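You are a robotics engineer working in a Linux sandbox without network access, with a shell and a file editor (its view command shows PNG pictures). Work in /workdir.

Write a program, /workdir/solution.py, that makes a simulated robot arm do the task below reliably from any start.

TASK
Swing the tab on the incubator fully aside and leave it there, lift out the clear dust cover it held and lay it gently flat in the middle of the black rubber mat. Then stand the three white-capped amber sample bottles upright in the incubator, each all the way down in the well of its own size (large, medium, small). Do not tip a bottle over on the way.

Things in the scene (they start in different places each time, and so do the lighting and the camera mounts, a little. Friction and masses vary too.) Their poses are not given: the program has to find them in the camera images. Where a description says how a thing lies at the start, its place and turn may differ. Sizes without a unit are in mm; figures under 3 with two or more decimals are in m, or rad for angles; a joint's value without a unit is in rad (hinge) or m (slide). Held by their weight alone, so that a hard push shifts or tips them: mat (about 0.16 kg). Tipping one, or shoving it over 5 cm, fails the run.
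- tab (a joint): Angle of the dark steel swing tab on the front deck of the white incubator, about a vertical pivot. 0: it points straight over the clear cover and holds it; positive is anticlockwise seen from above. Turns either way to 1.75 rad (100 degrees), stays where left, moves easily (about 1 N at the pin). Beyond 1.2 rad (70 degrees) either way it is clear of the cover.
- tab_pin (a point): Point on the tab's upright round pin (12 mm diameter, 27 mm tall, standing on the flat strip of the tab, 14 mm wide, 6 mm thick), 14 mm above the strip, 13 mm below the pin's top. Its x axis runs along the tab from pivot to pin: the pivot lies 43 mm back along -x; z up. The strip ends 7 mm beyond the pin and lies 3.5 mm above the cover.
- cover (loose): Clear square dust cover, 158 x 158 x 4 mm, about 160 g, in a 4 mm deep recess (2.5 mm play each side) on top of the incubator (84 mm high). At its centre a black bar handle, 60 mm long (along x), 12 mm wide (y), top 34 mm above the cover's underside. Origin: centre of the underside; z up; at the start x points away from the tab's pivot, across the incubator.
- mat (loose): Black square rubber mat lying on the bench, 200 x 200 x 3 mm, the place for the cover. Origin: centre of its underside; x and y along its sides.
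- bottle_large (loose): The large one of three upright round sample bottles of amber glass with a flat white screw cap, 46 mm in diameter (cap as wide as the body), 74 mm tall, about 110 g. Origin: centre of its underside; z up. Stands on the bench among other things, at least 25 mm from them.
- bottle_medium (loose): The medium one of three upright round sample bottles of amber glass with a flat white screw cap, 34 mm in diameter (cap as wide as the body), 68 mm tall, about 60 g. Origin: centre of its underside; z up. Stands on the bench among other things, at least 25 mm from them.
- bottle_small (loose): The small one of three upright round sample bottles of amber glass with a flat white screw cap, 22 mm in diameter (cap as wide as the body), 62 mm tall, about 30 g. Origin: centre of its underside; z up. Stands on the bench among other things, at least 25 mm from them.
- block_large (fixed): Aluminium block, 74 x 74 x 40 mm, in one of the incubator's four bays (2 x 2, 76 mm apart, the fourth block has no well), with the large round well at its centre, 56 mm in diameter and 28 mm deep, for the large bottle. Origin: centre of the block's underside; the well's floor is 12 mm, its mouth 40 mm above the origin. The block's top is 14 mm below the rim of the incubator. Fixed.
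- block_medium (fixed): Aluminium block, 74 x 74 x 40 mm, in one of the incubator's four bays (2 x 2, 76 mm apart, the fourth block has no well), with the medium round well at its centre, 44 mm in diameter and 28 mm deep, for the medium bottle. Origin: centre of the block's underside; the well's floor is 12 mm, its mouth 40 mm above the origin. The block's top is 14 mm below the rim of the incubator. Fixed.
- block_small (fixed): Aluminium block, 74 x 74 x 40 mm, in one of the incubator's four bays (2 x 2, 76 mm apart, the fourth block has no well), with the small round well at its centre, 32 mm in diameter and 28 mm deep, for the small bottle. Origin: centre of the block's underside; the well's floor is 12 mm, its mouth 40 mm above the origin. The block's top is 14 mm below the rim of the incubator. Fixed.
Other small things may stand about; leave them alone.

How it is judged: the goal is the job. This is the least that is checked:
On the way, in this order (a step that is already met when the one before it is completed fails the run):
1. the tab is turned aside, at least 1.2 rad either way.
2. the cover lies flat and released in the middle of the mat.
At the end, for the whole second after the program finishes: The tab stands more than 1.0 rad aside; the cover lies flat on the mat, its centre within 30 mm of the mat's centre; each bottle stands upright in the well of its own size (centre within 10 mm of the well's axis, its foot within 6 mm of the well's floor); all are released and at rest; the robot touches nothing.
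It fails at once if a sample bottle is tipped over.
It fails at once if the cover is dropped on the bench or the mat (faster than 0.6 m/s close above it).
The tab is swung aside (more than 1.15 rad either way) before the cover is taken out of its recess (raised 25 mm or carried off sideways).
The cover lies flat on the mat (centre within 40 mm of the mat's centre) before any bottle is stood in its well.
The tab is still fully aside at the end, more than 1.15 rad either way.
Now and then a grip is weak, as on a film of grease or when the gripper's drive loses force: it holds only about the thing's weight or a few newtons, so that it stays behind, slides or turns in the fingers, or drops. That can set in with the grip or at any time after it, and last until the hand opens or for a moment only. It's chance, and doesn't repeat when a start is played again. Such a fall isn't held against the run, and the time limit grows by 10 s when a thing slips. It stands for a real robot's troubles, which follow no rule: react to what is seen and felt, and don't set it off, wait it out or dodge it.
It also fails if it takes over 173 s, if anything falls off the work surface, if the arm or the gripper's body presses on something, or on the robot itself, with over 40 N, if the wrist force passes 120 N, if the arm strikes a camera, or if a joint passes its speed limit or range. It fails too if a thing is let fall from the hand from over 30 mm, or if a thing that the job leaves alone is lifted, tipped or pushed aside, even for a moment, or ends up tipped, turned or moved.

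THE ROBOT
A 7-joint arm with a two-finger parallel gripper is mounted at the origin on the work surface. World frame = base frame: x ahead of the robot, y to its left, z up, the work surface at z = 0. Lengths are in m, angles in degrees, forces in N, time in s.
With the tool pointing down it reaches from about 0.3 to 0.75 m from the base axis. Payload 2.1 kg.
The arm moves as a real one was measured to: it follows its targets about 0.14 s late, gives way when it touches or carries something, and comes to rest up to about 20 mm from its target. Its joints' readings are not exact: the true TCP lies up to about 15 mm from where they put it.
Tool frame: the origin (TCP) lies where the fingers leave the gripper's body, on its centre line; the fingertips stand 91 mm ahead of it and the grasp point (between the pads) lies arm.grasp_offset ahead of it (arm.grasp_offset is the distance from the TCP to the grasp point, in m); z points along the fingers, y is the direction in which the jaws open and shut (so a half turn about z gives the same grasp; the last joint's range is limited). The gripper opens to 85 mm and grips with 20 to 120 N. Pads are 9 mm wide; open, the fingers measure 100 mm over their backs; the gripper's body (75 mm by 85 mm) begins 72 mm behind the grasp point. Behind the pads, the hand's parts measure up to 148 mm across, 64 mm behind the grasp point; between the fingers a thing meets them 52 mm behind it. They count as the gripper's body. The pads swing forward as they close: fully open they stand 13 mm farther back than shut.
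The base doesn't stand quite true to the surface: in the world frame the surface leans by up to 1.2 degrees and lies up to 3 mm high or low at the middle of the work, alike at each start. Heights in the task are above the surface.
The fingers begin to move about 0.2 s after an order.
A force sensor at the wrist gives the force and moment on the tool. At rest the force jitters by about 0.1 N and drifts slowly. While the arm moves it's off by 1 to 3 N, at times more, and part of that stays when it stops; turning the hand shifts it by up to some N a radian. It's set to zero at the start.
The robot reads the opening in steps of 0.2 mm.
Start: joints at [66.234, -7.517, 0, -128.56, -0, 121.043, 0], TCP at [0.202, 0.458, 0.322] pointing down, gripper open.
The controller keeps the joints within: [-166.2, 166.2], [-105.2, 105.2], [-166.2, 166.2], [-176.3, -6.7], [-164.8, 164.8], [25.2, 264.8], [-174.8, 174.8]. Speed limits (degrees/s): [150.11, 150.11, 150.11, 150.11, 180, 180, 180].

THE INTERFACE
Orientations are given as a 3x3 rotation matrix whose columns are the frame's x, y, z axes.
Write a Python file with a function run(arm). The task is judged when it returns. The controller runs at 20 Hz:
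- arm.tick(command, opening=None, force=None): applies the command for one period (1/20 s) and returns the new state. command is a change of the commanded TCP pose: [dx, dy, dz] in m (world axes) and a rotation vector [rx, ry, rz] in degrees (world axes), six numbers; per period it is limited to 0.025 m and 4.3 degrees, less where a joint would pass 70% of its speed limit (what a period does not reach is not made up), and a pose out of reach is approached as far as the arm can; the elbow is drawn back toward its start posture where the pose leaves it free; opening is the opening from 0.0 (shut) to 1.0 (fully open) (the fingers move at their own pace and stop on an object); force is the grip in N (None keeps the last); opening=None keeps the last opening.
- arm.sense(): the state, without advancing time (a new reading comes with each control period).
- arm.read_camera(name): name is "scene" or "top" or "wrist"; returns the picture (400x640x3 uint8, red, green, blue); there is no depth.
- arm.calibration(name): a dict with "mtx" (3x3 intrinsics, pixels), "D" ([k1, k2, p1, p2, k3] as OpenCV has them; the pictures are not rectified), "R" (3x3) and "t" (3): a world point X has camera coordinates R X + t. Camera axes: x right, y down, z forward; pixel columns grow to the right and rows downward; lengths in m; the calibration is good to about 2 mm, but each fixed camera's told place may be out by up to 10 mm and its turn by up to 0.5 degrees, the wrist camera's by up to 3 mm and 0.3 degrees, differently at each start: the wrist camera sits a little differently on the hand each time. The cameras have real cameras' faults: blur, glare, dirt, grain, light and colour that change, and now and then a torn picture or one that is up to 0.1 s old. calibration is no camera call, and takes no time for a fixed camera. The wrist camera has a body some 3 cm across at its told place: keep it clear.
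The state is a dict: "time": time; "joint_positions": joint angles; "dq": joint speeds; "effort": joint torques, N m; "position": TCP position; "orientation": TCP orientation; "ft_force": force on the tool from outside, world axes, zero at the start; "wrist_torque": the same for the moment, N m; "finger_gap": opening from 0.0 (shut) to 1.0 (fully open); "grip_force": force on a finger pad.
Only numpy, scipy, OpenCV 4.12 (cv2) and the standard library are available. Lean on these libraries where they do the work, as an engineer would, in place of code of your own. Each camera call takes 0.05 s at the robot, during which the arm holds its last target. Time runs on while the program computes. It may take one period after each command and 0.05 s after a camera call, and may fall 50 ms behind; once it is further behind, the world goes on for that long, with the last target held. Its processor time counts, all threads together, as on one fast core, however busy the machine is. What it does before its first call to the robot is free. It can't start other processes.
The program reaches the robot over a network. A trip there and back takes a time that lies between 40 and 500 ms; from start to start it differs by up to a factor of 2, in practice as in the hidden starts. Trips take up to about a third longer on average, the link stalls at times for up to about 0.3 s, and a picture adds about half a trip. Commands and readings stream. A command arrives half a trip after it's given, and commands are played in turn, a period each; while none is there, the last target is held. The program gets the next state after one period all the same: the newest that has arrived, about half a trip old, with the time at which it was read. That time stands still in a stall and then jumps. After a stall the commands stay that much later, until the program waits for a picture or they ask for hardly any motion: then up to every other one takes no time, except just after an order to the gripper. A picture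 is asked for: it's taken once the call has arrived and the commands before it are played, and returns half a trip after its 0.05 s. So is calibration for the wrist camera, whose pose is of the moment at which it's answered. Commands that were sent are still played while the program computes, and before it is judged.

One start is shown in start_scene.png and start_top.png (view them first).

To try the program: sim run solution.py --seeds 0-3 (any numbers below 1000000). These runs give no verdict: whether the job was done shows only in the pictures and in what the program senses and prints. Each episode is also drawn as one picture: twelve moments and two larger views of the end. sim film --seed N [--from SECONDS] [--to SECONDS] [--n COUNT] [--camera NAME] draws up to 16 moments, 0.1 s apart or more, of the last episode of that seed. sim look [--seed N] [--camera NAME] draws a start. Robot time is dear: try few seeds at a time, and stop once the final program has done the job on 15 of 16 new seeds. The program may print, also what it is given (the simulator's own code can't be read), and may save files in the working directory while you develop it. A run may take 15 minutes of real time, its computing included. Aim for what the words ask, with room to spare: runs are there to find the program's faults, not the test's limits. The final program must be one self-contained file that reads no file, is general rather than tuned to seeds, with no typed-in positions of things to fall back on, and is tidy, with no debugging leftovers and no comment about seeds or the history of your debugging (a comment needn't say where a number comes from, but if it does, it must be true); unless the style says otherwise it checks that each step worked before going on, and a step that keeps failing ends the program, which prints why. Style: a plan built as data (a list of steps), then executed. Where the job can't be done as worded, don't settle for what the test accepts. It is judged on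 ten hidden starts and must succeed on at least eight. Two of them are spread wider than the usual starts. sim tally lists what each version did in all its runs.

View /workdir/start_scene.png

View /workdir/start_top.png

```bash
cd /workdir; ls -la; sim --help; sim run --help; sim look --help; sim film --help; nproc; python -c "import sys,cv2,scipy;print(sys.version,cv2.__version__,scipy.__version__)"; pip list 2>/dev/null
```

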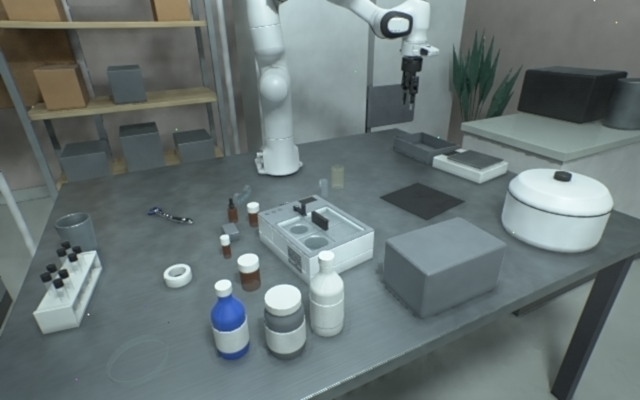

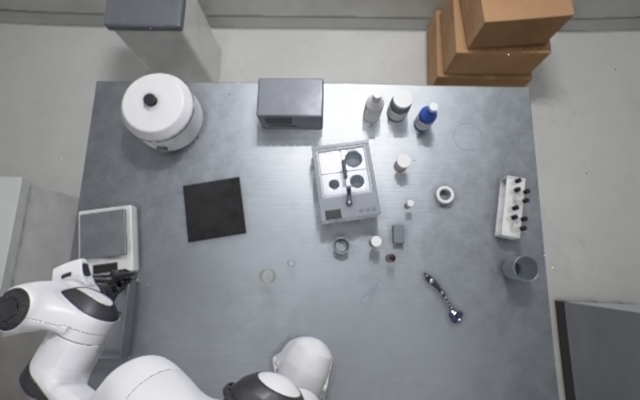

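```text
total 520
drwxr-xr-x  3 agent agent   4096 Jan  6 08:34 .
drwxr-xr-x 23 root  root    4096 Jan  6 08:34 ..
drwxr-xr-x  2 agent agent   4096 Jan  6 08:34 pics
-rw-r--r--  1 agent agent 276148 Jan  1  1970 start_scene.png
-rw-r--r--  1 agent agent 241312 Jan  1  1970 start_top.png
usage: sim [-h] {run,look,film,tally} ...

positional arguments:
  {run,look,film,tally}

options:
  -h, --help            show this help message and exit
usage: sim run [-h] [--seeds SEEDS] [--film] program

positional arguments:
  program

options:
  -h, --help     show this help message and exit
  --seeds SEEDS
  --film
usage: sim look [-h] [--seed SEED] [--camera CAMERA]

options:
  -h, --help       show this help message and exit
  --seed SEED
  --camera CAMERA
usage: sim film [-h] [--seed SEED] [--from START] [--to STOP] [--n N]
                [--camera CAMERA]

options:
  -h, --help       show this help message and exit
  --seed SEED
  --from START
  --to STOP
  --n N
  --camera CAMERA
4
3.13.15 (main, Aug  5 2026, 12:25:43) [GCC 15.3.0] 4.12.0 1.16.1
```

```bash
cd /workdir; for s in 0 1 2 3 4 5; do sim look --seed $s --camera top; done; sim look --seed 0 --camera wrist; sim look --seed 1;  ls pics; sim tally
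```

```text
picture: /workdir/pics/look_1.png
picture: /workdir/pics/look_2.png
picture: /workdir/pics/look_3.png
picture: /workdir/pics/look_4.png
picture: /workdir/pics/look_5.png
picture: /workdir/pics/look_6.png
picture: /workdir/pics/look_7.png
picture: /workdir/pics/look_8.png
look_1.png
look_2.png
look_3.png
look_4.png
look_5.png
look_6.png
look_7.png
look_8.png
no runs yet
```

```bash
cd /workdir; python -c "
import cv2,numpy as np
im=[cv2.imread(f'pics/look_{i}.png') for i in range(1,9)]
print([i.shape for i in im])
cv2.imwrite('m.png',np.vstack([np.hstack(im[i:i+2]) for i in range(0,8,2)]))"
```

View /workdir/m.png

```text
[(400, 640, 3), (400, 640, 3), (400, 640, 3), (400, 640, 3), (400, 640, 3), (400, 640, 3), (400, 640, 3), (400, 640, 3)]
```

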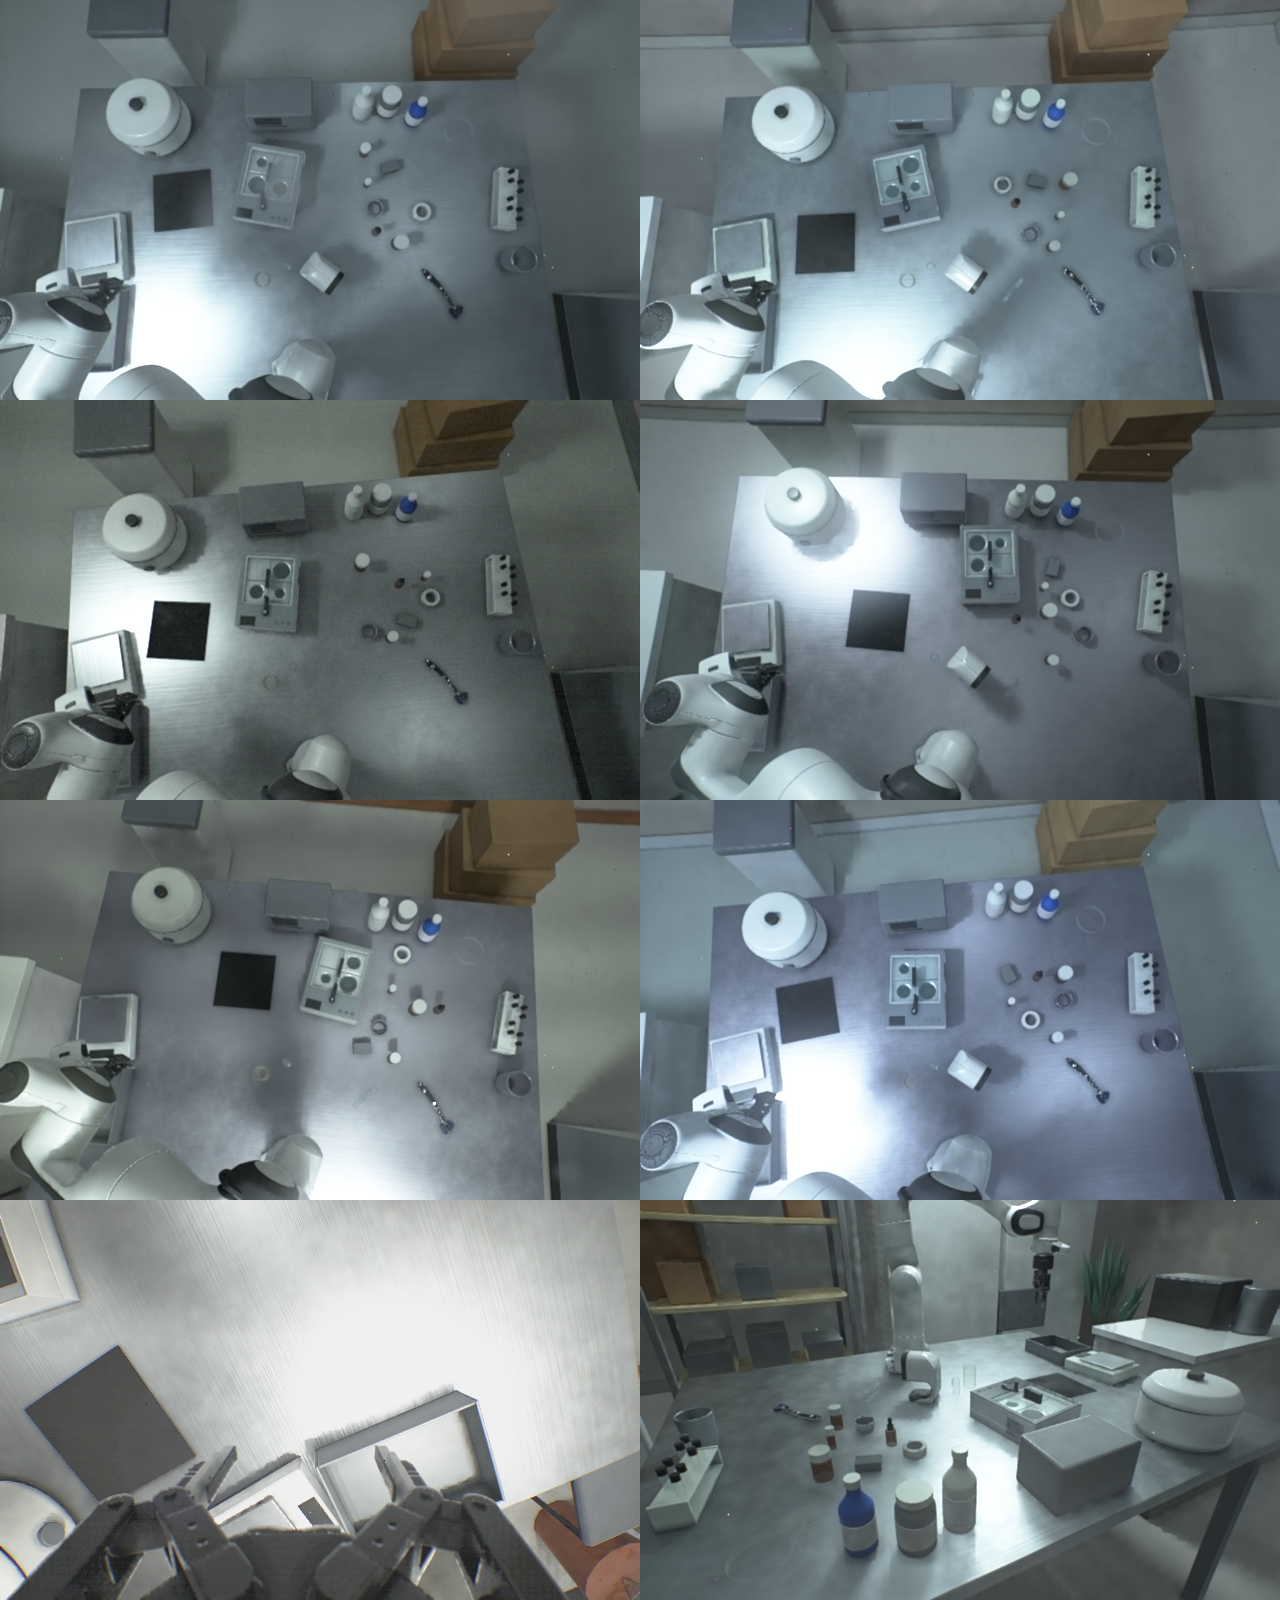

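```bash
cd /workdir; mkdir -p d; cat > p0.py <<'E'
import numpy as np, cv2, pickle
np.set_printoptions(precision=4,suppress=True)
def run(arm):
    print(arm.grasp_offset, [a for a in dir(arm) if not a.startswith('_')])
    s=arm.sense(); print(s)
    for n in ('scene','top','wrist'):
        c=arm.calibration(n); print(n,c, 'pos',-np.array(c['R']).T@c['t'], arm.sense()['time'])
        im=arm.read_camera(n); print(arm.sense()['time'])
    R=np.array(s['orientation']);p=np.array(s['position'])
    print(R.T@np.array(c['R']).T, R.T@(-np.array(c['R']).T@c['t']-p))
    for i in range(40):
        s=arm.tick([0.005 if i<15 else 0,0,0,0,0,0]); print(round(s['time'],3),np.array(s['position']),np.array(s['ft_force']))
E
sim run p0.py --seeds 0
```

```text
seed 0: ran (4.73 s)
  peaks (forces smoothed over 0.04 s; joint_speed as a share of its limit): {'wrist_N': 0.74, 'joint_speed': 0.06}
  printed:
    0.0719 ['PlanningError', 'calibration', 'grasp_offset', 'read_camera', 'sense', 'tick']
    {'time': 0.0, 'joint_positions': array([  66.2338,   -7.5238,   -0.002 , -128.6056,    0.    ,  121.0361,
              0.0002]), 'dq': array([-0.1642, -0.0707, -0.1288, -0.0087,  0.0678,  0.2678,  0.0244]), 'effort': array([  0.3363, -26.1104,   0.28  ,  23.2941,   0.6878,   2.4339,
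            -0.0519]), 'position': array([0.2014, 0.4573, 0.3216]), 'orientation': array([[ 0.403 ,  0.9152, -0.0003],
           [ 0.9152, -0.403 , -0.0007],
           [-0.0008, -0.    , -1.    ]]), 'ft_force': array([0., 0., 0.]), 'wrist_torque': array([-0.0043, -0.0028, -0.0065]), 'grip_force': 0.0, 'finger_gap': 1.000152224824356}
    scene {'mtx': array([[363.3556,   0.    , 319.5   ],
           [  0.    , 363.3556, 199.5   ],
           [  0.    ,   0.    ,   1.    ]]), 'D': array([-0.05,  0.06,  0.  ,  0.  ,  0.  ]), 'R': array([[ 0.4422,  0.8969, -0.0075],
           [ 0.4164, -0.2127, -0.884 ],
           [-0.7944,  0.3877, -0.4675]]), 't': array([-0.1726, -0.1385,  1.4553])} pos [ 1.2901 -0.4389  0.5567] 0.0
    0.25
    top {'mtx': array([[365.2889,   0.    , 319.5   ],
           [  0.    , 365.2889, 199.5   ],
           [  0.    ,   0.    ,   1.    ]]), 'D': array([-0.05,  0.06,  0.  ,  0.  ,  0.  ]), 'R': array([[-0.0285, -0.9995,  0.0156],
           [-0.9767,  0.0245, -0.2133],
           [ 0.2128, -0.0213, -0.9769]]), 't': array([-0.0508,  0.5132,  1.1195])} pos [ 0.2615 -0.0394  1.2038] 0.25
    0.5917
    wrist {'mtx': array([[278.1111,   0.    , 319.5   ],
           [  0.    , 282.0556, 199.5   ],
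           [  0.    ,   0.    ,   1.    ]]), 'D': array([-0.0428, -0.001 ,  0.    ,  0.    ,  0.    ]), 'R': array([[-0.9154,  0.4026,  0.0001],
           [ 0.3889,  0.8841,  0.259 ],
           [ 0.1041,  0.2371, -0.9659]]), 't': array([-0.0088, -0.5159,  0.2785])} pos [0.1636 0.3937 0.4026] 0.8083
    1.1667
    [[-0.0004  0.9657  0.2597]
     [-1.     -0.0004 -0.0003]
     [-0.0001 -0.2597  0.9657]] [-0.0736 -0.0089 -0.081 ]
    1.233 [0.2014 0.4573 0.3216] [-0.0871 -0.185  -0.1557]
    1.283 [0.2014 0.4573 0.3216] [ 0.1556 -0.1218 -0.0046]
    1.308 [0.2014 0.4573 0.3216] [0.012  0.0558 0.2172]
    1.392 [0.2014 0.4573 0.3216] [-0.2896 -0.1323  0.0137]
    1.417 [0.2014 0.4573 0.3216] [0.0365 0.0547 0.1006]
    1.458 [0.2015 0.4573 0.3216] [-0.3013 -0.0007 -0.3662]
    1.508 [0.202  0.457  0.3216] [-0.1101  0.5644 -0.2955]
    1.583 [0.2045 0.4559 0.3215] [-0.7181  0.9963  0.3494]
    1.642 [0.2081 0.4544 0.3213] [-0.1112  0.1497  1.1802]
    1.692 [0.212  0.453  0.3211] [-0.2977 -0.3679 -0.6616]
    1.742 [0.2161 0.4518 0.321 ] [0.2042 0.2777 0.0705]
    1.758 [0.2175 0.4515 0.321 ] [-0.3435  0.3372 -0.9702]
    1.808 [0.2218 0.4507 0.321 ] [-0.489   0.3487 -0.7786]
    1.883 [0.2285 0.45   0.321 ] [ 0.2359 -0.2233 -0.443 ]
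    1.942 [0.2339 0.4499 0.3211] [ 0.8944 -0.011  -0.3652]
    1.975 [0.2371 0.4499 0.3211] [-0.215  -0.6831 -0.0282]
    2.042 [0.2437 0.45   0.3211] [ 0.6432  0.2845 -0.3459]
    2.092 [0.2487 0.4502 0.321 ] [-0.1287  0.1884 -0.2903]
    2.108 [0.2504 0.4502 0.321 ] [-0.2564  0.3424  0.1067]
    2.192 [0.2589 0.4506 0.3207] [-0.8209  0.1296 -0.2809]
    2.225 [0.2623 0.4507 0.3206] [-0.6258 -0.1892  0.363 ]
    2.267 [0.2661 0.4509 0.3204] [0.2061 0.449  0.7235]
    2.325 [0.2703 0.4512 0.32  ] [0.7871 0.5227 0.2176]
    2.383 [0.2728 0.4517 0.3195] [ 0.0781 -0.3011 -0.7033]
    2.433 [0.2738 0.4522 0.319 ] [ 0.3035  0.1218 -0.4959]
    2.483 [0.2741 0.4526 0.3187] [-0.4956  0.1906 -0.2841]
    2.5 [0.2742 0.4527 0.3187] [-0.2892  0.1388 -0.198 ]
    2.55 [0.2743 0.4529 0.3186] [-0.2425  0.1223 -0.4507]
    2.633 [0.2743 0.453  0.3186] [-0.2842  0.2117  0.0043]
    2.658 [0.2743 0.453  0.3186] [ 0.197  -0.0129 -0.0624]
    2.733 [0.2743 0.453  0.3187] [ 0.0252  0.0376 -0.3714]
    2.767 [0.2743 0.453  0.3187] [ 0.0508  0.37   -0.3351]
    2.792 [0.2744 0.453  0.3188] [ 0.1048  0.1541 -0.2418]
    2.883 [0.2744 0.4531 0.3188] [-0.0916 -0.1528 -0.1176]
    2.942 [0.2744 0.4531 0.3188] [ 0.2401  0.0394 -0.1299]
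    2.967 [0.2744 0.4531 0.3188] [-0.1371  0.1106  0.1194]
    3.008 [0.2744 0.4531 0.3188] [ 0.0538 -0.0323  0.0679]
    3.092 [0.2743 0.4531 0.3188] [ 0.0536  0.2095 -0.1101]
    3.142 [0.2743 0.4531 0.3188] [ 0.1423 -0.0692 -0.1491]
    3.167 [0.2743 0.4531 0.3188] [-0.2368  0.0002 -0.4778]
seed 0 drawn, picture: /workdir/pics/film_1_0.png
1 run
```

```bash
cd /workdir; cat > p1.py <<'E'
import numpy as np, cv2, pickle, os, time
from scipy.spatial.transform import Rotation as Rot
np.set_printoptions(precision=4,suppress=True)
def down(yaw):
    return Rot.from_euler('z',yaw,degrees=True).as_matrix()@np.diag([1.,-1,-1])
def run(arm):
    s=arm.sense(); p=np.array(s['position']); R=np.array(s['orientation'])
    rec=[]; log=[]
    def snap(n):
        im=arm.read_camera(n); c=arm.calibration(n); s=arm.tick([0]*6); rec.append((n,im,c,s))
        if n=='wrist':
            Rr=s['orientation']; print(Rr.T@(-c['R'].T@c['t']-s['position']), Rot.from_matrix(Rr.T@c['R'].T).as_euler('zyx',degrees=True))
    def go(q,yaw,v=0.3):
        nonlocal p,R
        q=np.array(q); Rq=down(yaw); rv=Rot.from_matrix(Rq@R.T).as_rotvec(degrees=True)
        n=int(max(np.linalg.norm(q-p)/v,np.linalg.norm(rv)/50,0.4)*20*1.5)
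        u=np.linspace(0,1,n+1); u=np.diff(u*u*(3-2*u))
        for k in u: log.append(arm.tick(np.r_[(q-p)*k,rv*k]))
        p,R=q,Rq
        for i in range(14): s=arm.tick([0]*6); log.append(s)
        print(round(s['time'],2),q,(s['position']-q)*1000,Rot.from_matrix(s['orientation']@R.T).as_rotvec(degrees=True),s['ft_force'])
    snap('top');snap('scene');snap('wrist')
    go([0.55,0.03,0.33],0); snap('wrist')
    go([0.57,0.03,0.26],0); snap('wrist')
    go([0.55,-0.28,0.30],0); snap('wrist')
    go([0.55,-0.28,0.24],0); snap('wrist')
    snap('top')
    pickle.dump((rec,log),open('d/s_%d.pkl'%len(os.listdir('d')),'wb'))
E
sim run p1.py --seeds 0; sim run p1.py --seeds 2; sim run p1.py --seeds 4; ls d
```

```text
seed 0: ran (14.12 s)
  peaks (forces smoothed over 0.04 s; joint_speed as a share of its limit): {'wrist_N': 1.18, 'joint_speed': 0.17}
  printed:
    [-0.0736 -0.0089 -0.081 ] [-90.0256  15.0551   0.0148]
    4.78 [0.55 0.03 0.33] [-2.7695 -2.3582 -3.5234] [-0.8198 -0.6351  1.3013] [ 0.8364 -1.0083 -0.3265]
    [-0.0736 -0.0089 -0.081 ] [-90.0232  15.055    0.014 ]
    6.73 [0.57 0.03 0.26] [-1.8436 -2.0127 -6.5021] [-1.2196  0.6592  0.1417] [ 1.1277 -1.0298  0.1067]
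    [-0.0736 -0.0089 -0.081 ] [-90.0236  15.0541   0.014 ]
    9.64 [ 0.55 -0.28  0.3 ] [-2.2847  1.8418 -3.628 ] [-1.0513 -0.0668 -0.0559] [ 1.6382 -1.5042  0.1053]
    [-0.0736 -0.0089 -0.081 ] [-90.0201  15.0537   0.0127]
    11.59 [ 0.55 -0.28  0.24] [ 0.4882  0.4373 -5.0357] [-0.1365  0.8753 -0.0204] [ 0.9393 -0.79    0.2066]
    [-0.0736 -0.0089 -0.081 ] [-90.0234  15.0545   0.0139]
seed 0 drawn, picture: /workdir/pics/film_2_0.png
1 run
seed 2: ran (14.02 s)
  peaks (forces smoothed over 0.04 s; joint_speed as a share of its limit): {'wrist_N': 1.2, 'joint_speed': 0.17}
  printed:
    [-0.0736 -0.0089 -0.081 ] [-90.0256  15.0547   0.0148]
    4.72 [0.55 0.03 0.33] [-2.7783 -2.2963 -3.5249] [-0.8196 -0.6335  1.3001] [-0.0437 -0.4025  0.2786]
    [-0.0736 -0.0089 -0.081 ] [-90.0235  15.055    0.0143]
    6.73 [0.57 0.03 0.26] [-1.7437 -2.0223 -6.5281] [-1.2132  0.657   0.1441] [ 0.0947 -0.3117 -0.2096]
    [-0.0736 -0.0089 -0.081 ] [-90.0245  15.0542   0.0142]
    9.59 [ 0.55 -0.28  0.3 ] [-2.2419  1.8953 -3.605 ] [-1.0363 -0.075  -0.0601] [-0.5404 -0.6237  0.0081]
    [-0.0736 -0.0089 -0.081 ] [-90.0226  15.0546   0.0135]
    11.54 [ 0.55 -0.28  0.24] [ 0.4491  0.4624 -5.4097] [-0.1319  0.8817 -0.0292] [-0.294  -0.6652  0.2288]
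    [-0.0736 -0.0089 -0.081 ] [-90.0243  15.0545   0.0143]
seed 2 drawn, picture: /workdir/pics/film_3_2.png
1 run
seed 4: ran (12.88 s)
  peaks (forces smoothed over 0.04 s; joint_speed as a share of its limit): {'wrist_N': 1.21, 'joint_speed': 0.17}
  printed:
    [-0.0736 -0.0089 -0.081 ] [-90.0255  15.0549   0.0149]
    4.4 [0.55 0.03 0.33] [-2.7807 -2.4202 -3.5336] [-0.82   -0.6317  1.2965] [0.269  0.6627 0.1979]
    [-0.0736 -0.009  -0.081 ] [-90.0276  15.055    0.0153]
    6.28 [0.57 0.03 0.26] [-1.5461 -1.9944 -6.4295] [-1.1765  0.6382  0.1498] [0.136  0.7442 0.2278]
    [-0.0736 -0.009  -0.081 ] [-90.0273  15.0553   0.0139]
    8.97 [ 0.55 -0.28  0.3 ] [-2.1114  1.9713 -3.6552] [-0.9815 -0.1023 -0.0444] [0.647  0.7195 0.1709]
    [-0.0736 -0.0089 -0.081 ] [-90.0246  15.0529   0.0122]
    10.7 [ 0.55 -0.28  0.24] [ 0.4643  0.5178 -5.6875] [-0.0813  0.8613 -0.0248] [0.1639 0.922  0.1747]
    [-0.0736 -0.009  -0.081 ] [-90.0268  15.0537   0.013 ]
seed 4 drawn, picture: /workdir/pics/film_4_4.png
1 run
s_0.pkl
s_1.pkl
s_2.pkl
```

```bash
cd /workdir; python -c "
import cv2,numpy as np,pickle
rows=[]
for k in range(3):
    rec,log=pickle.load(open(f'd/s_{k}.pkl','rb'))
    rows.append(np.hstack([rec[i][1] for i in (3,4,5)]))
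cv2.imwrite('m.png',np.vstack(rows)[...,::-1])
rec,log=pickle.load(open(f'd/s_1.pkl','rb'))
cv2.imwrite('m2.png',cv2.resize(rec[4][1],None,fx=2.5,fy=2.5,interpolation=cv2.INTER_CUBIC)[...,::-1])
"
```

View /workdir/m.png

View /workdir/m2.png

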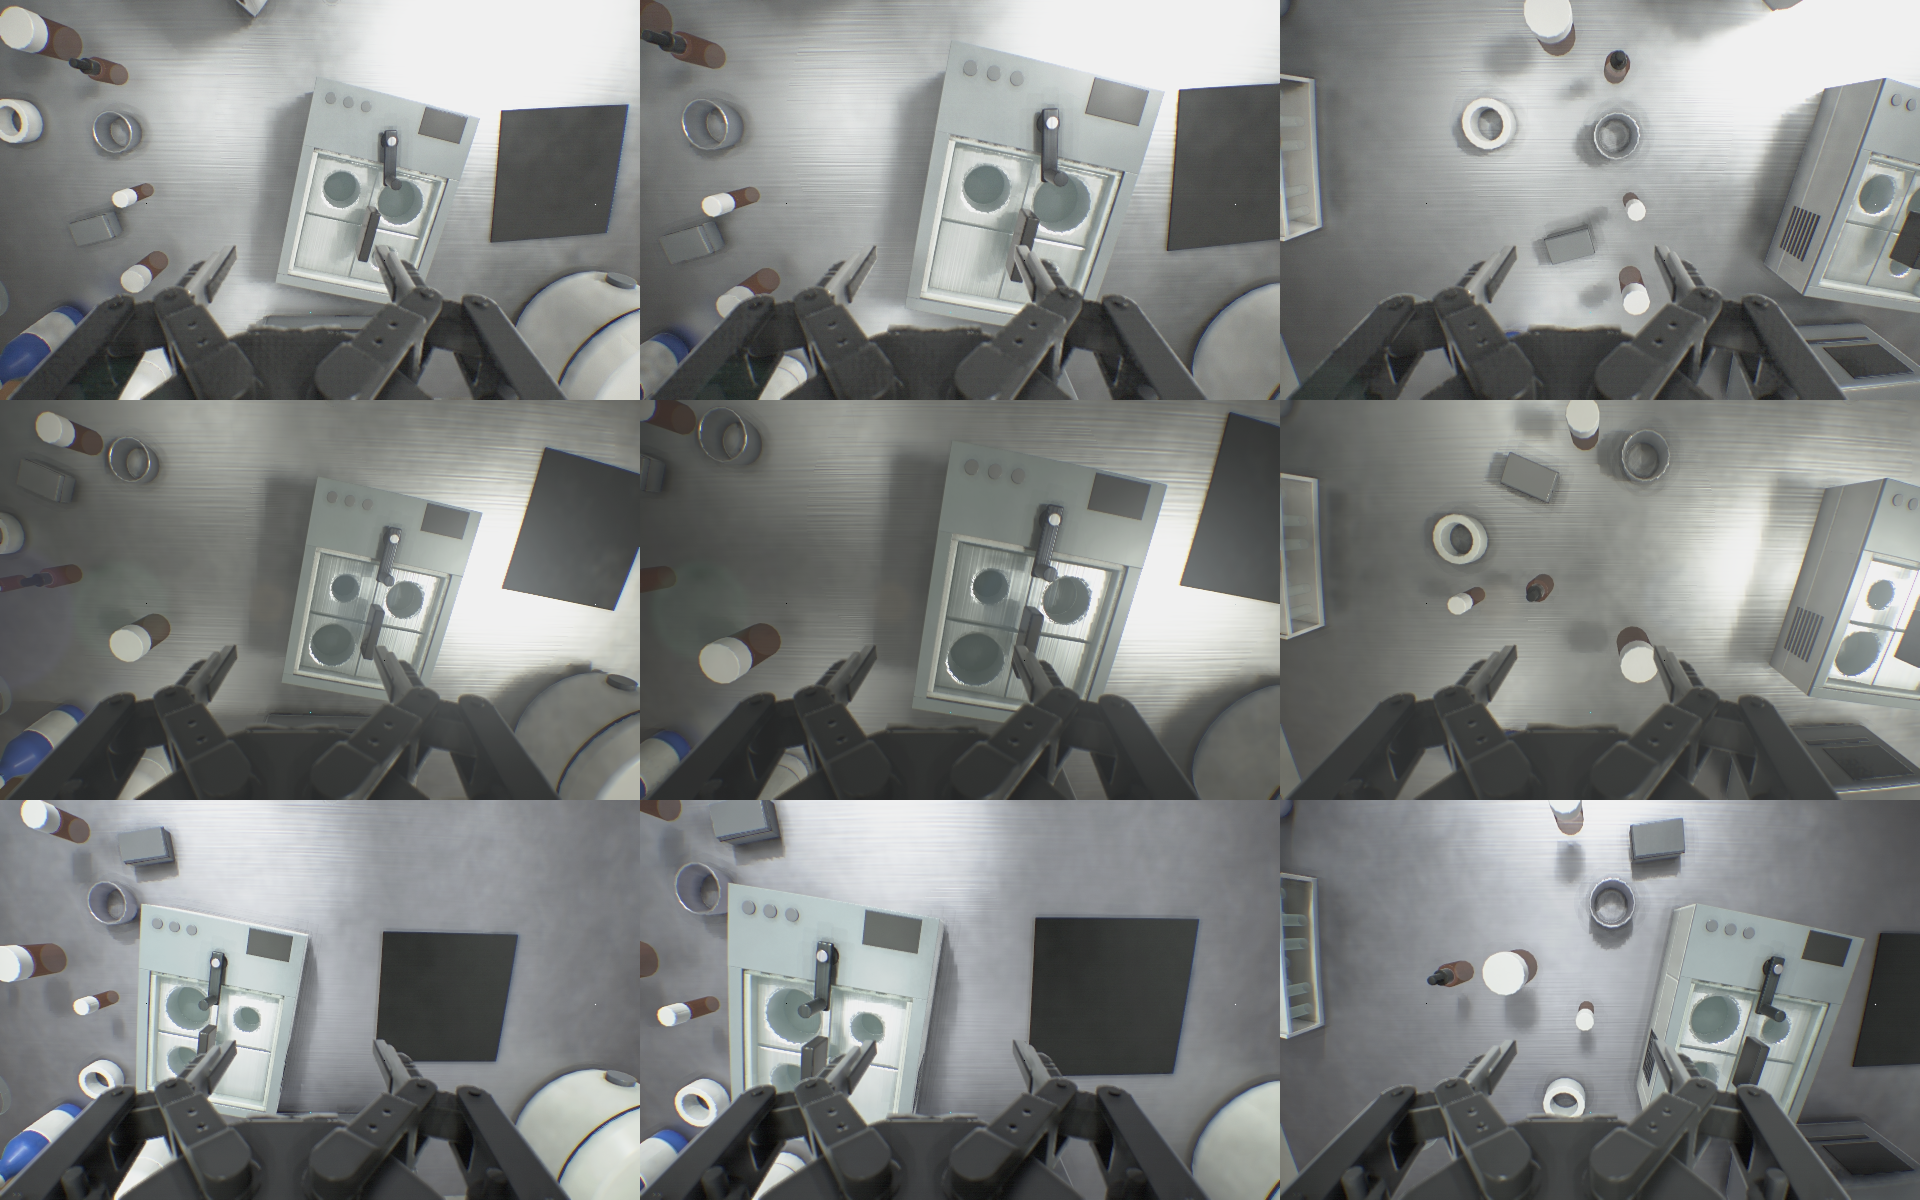

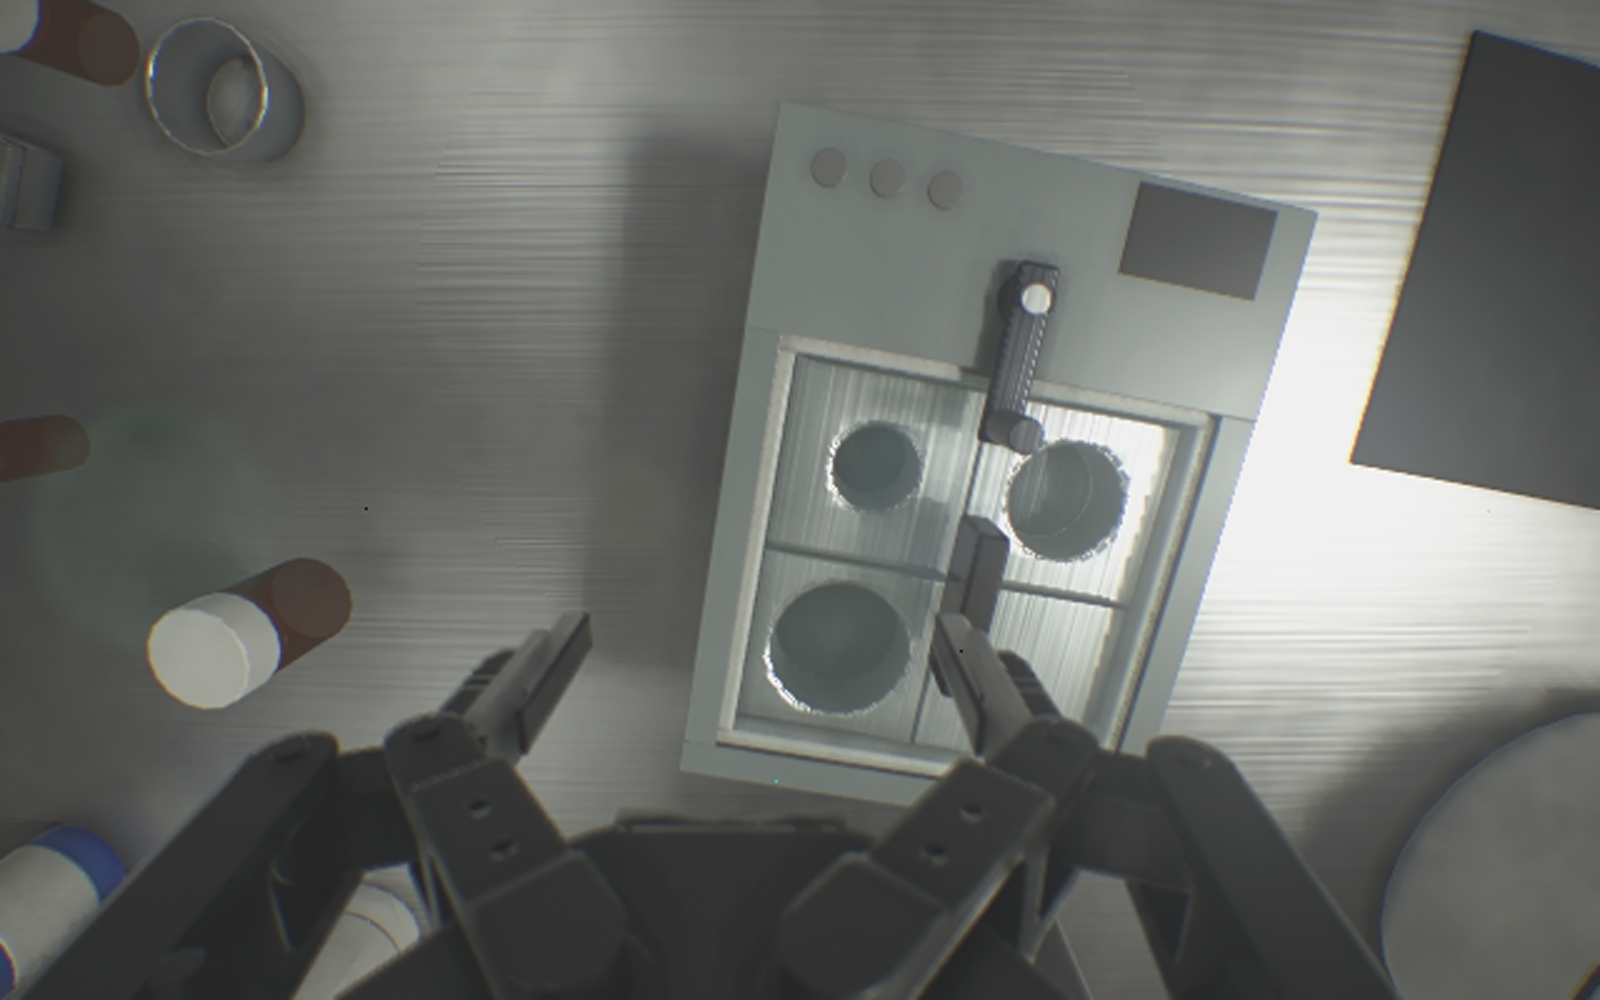

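```bash
cd /workdir; cat > dl.py <<'E'
import numpy as np, cv2, pickle
np.set_printoptions(precision=4,suppress=True,linewidth=160)
def proj(c,P):
    X=np.asarray(P)@c['R'].T+c['t']; x=X[...,:2]/X[...,2:]; r=(x*x).sum(-1,keepdims=True); D=c['D']
    x=x*(1+r*(D[0]+r*D[1])); return x*[c['mtx'][0,0],c['mtx'][1,1]]+c['mtx'][:2,2]
def rect(im,c,ctr,z,half,res,yaw=0):
    g=np.arange(-half,half,res); X,Y=np.meshgrid(g,g)
    cs,sn=np.cos(yaw),np.sin(yaw)
    # cols = y, rows = x
    P=np.dstack([ctr[0]+Y*cs-X*sn,ctr[1]+Y*sn+X*cs,0*X+z])
    uv=proj(c,P).astype('f4'); return cv2.remap(im,uv[...,0],uv[...,1],cv2.INTER_CUBIC)
E
python -c "
from dl import *
rows=[]
for k,ctr in enumerate([(0.6,0.12),(0.6,0.12),(0.62,-0.09)]):
    rec,log=pickle.load(open(f'd/s_{k}.pkl','rb'))
    rows.append(np.hstack([rect(rec[i][1],rec[i][2],ctr,0.084,0.2,0.0008) for i in (0,3,4)]))
cv2.imwrite('m.png',np.vstack(rows)[...,::-1])
"
```

View /workdir/m.png

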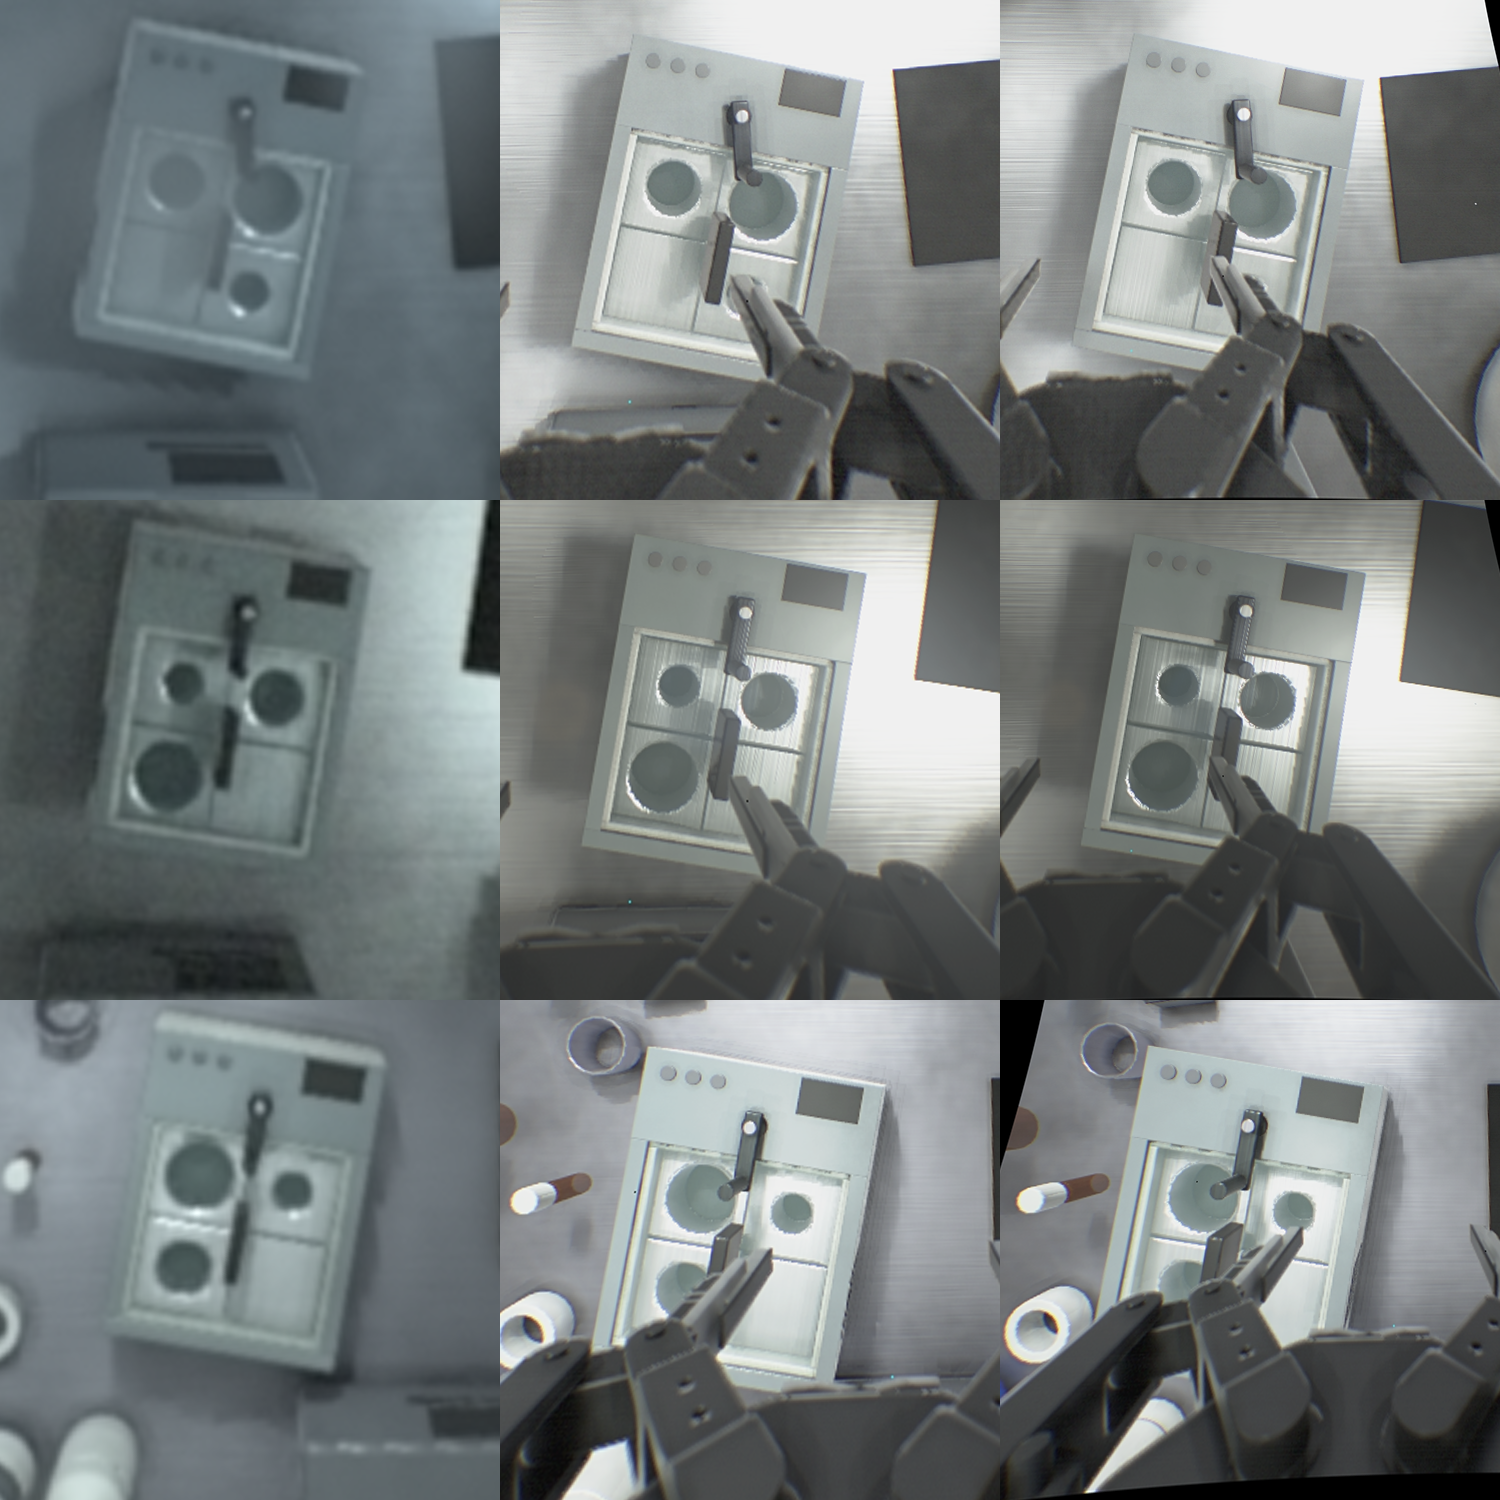

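```bash
cd /workdir; python -c "
from dl import *
rows=[]
for k,(ctr,yaw) in enumerate([((0.596,0.094),-11.2),((0.592,0.1),-9.6)]):
    rec,log=pickle.load(open(f'd/s_{k}.pkl','rb'))
    im=rect(rec[4][1],rec[4][2],ctr,0.084,0.18,0.0004,np.radians(yaw))
    for i in range(0,900,25):
        cv2.line(im,(i,0),(i,8),(255,0,0)); cv2.line(im,(0,i),(8,i),(255,0,0))
    rows.append(im)
cv2.imwrite('m.png',np.hstack(rows)[...,::-1])
"
```

View /workdir/m.png

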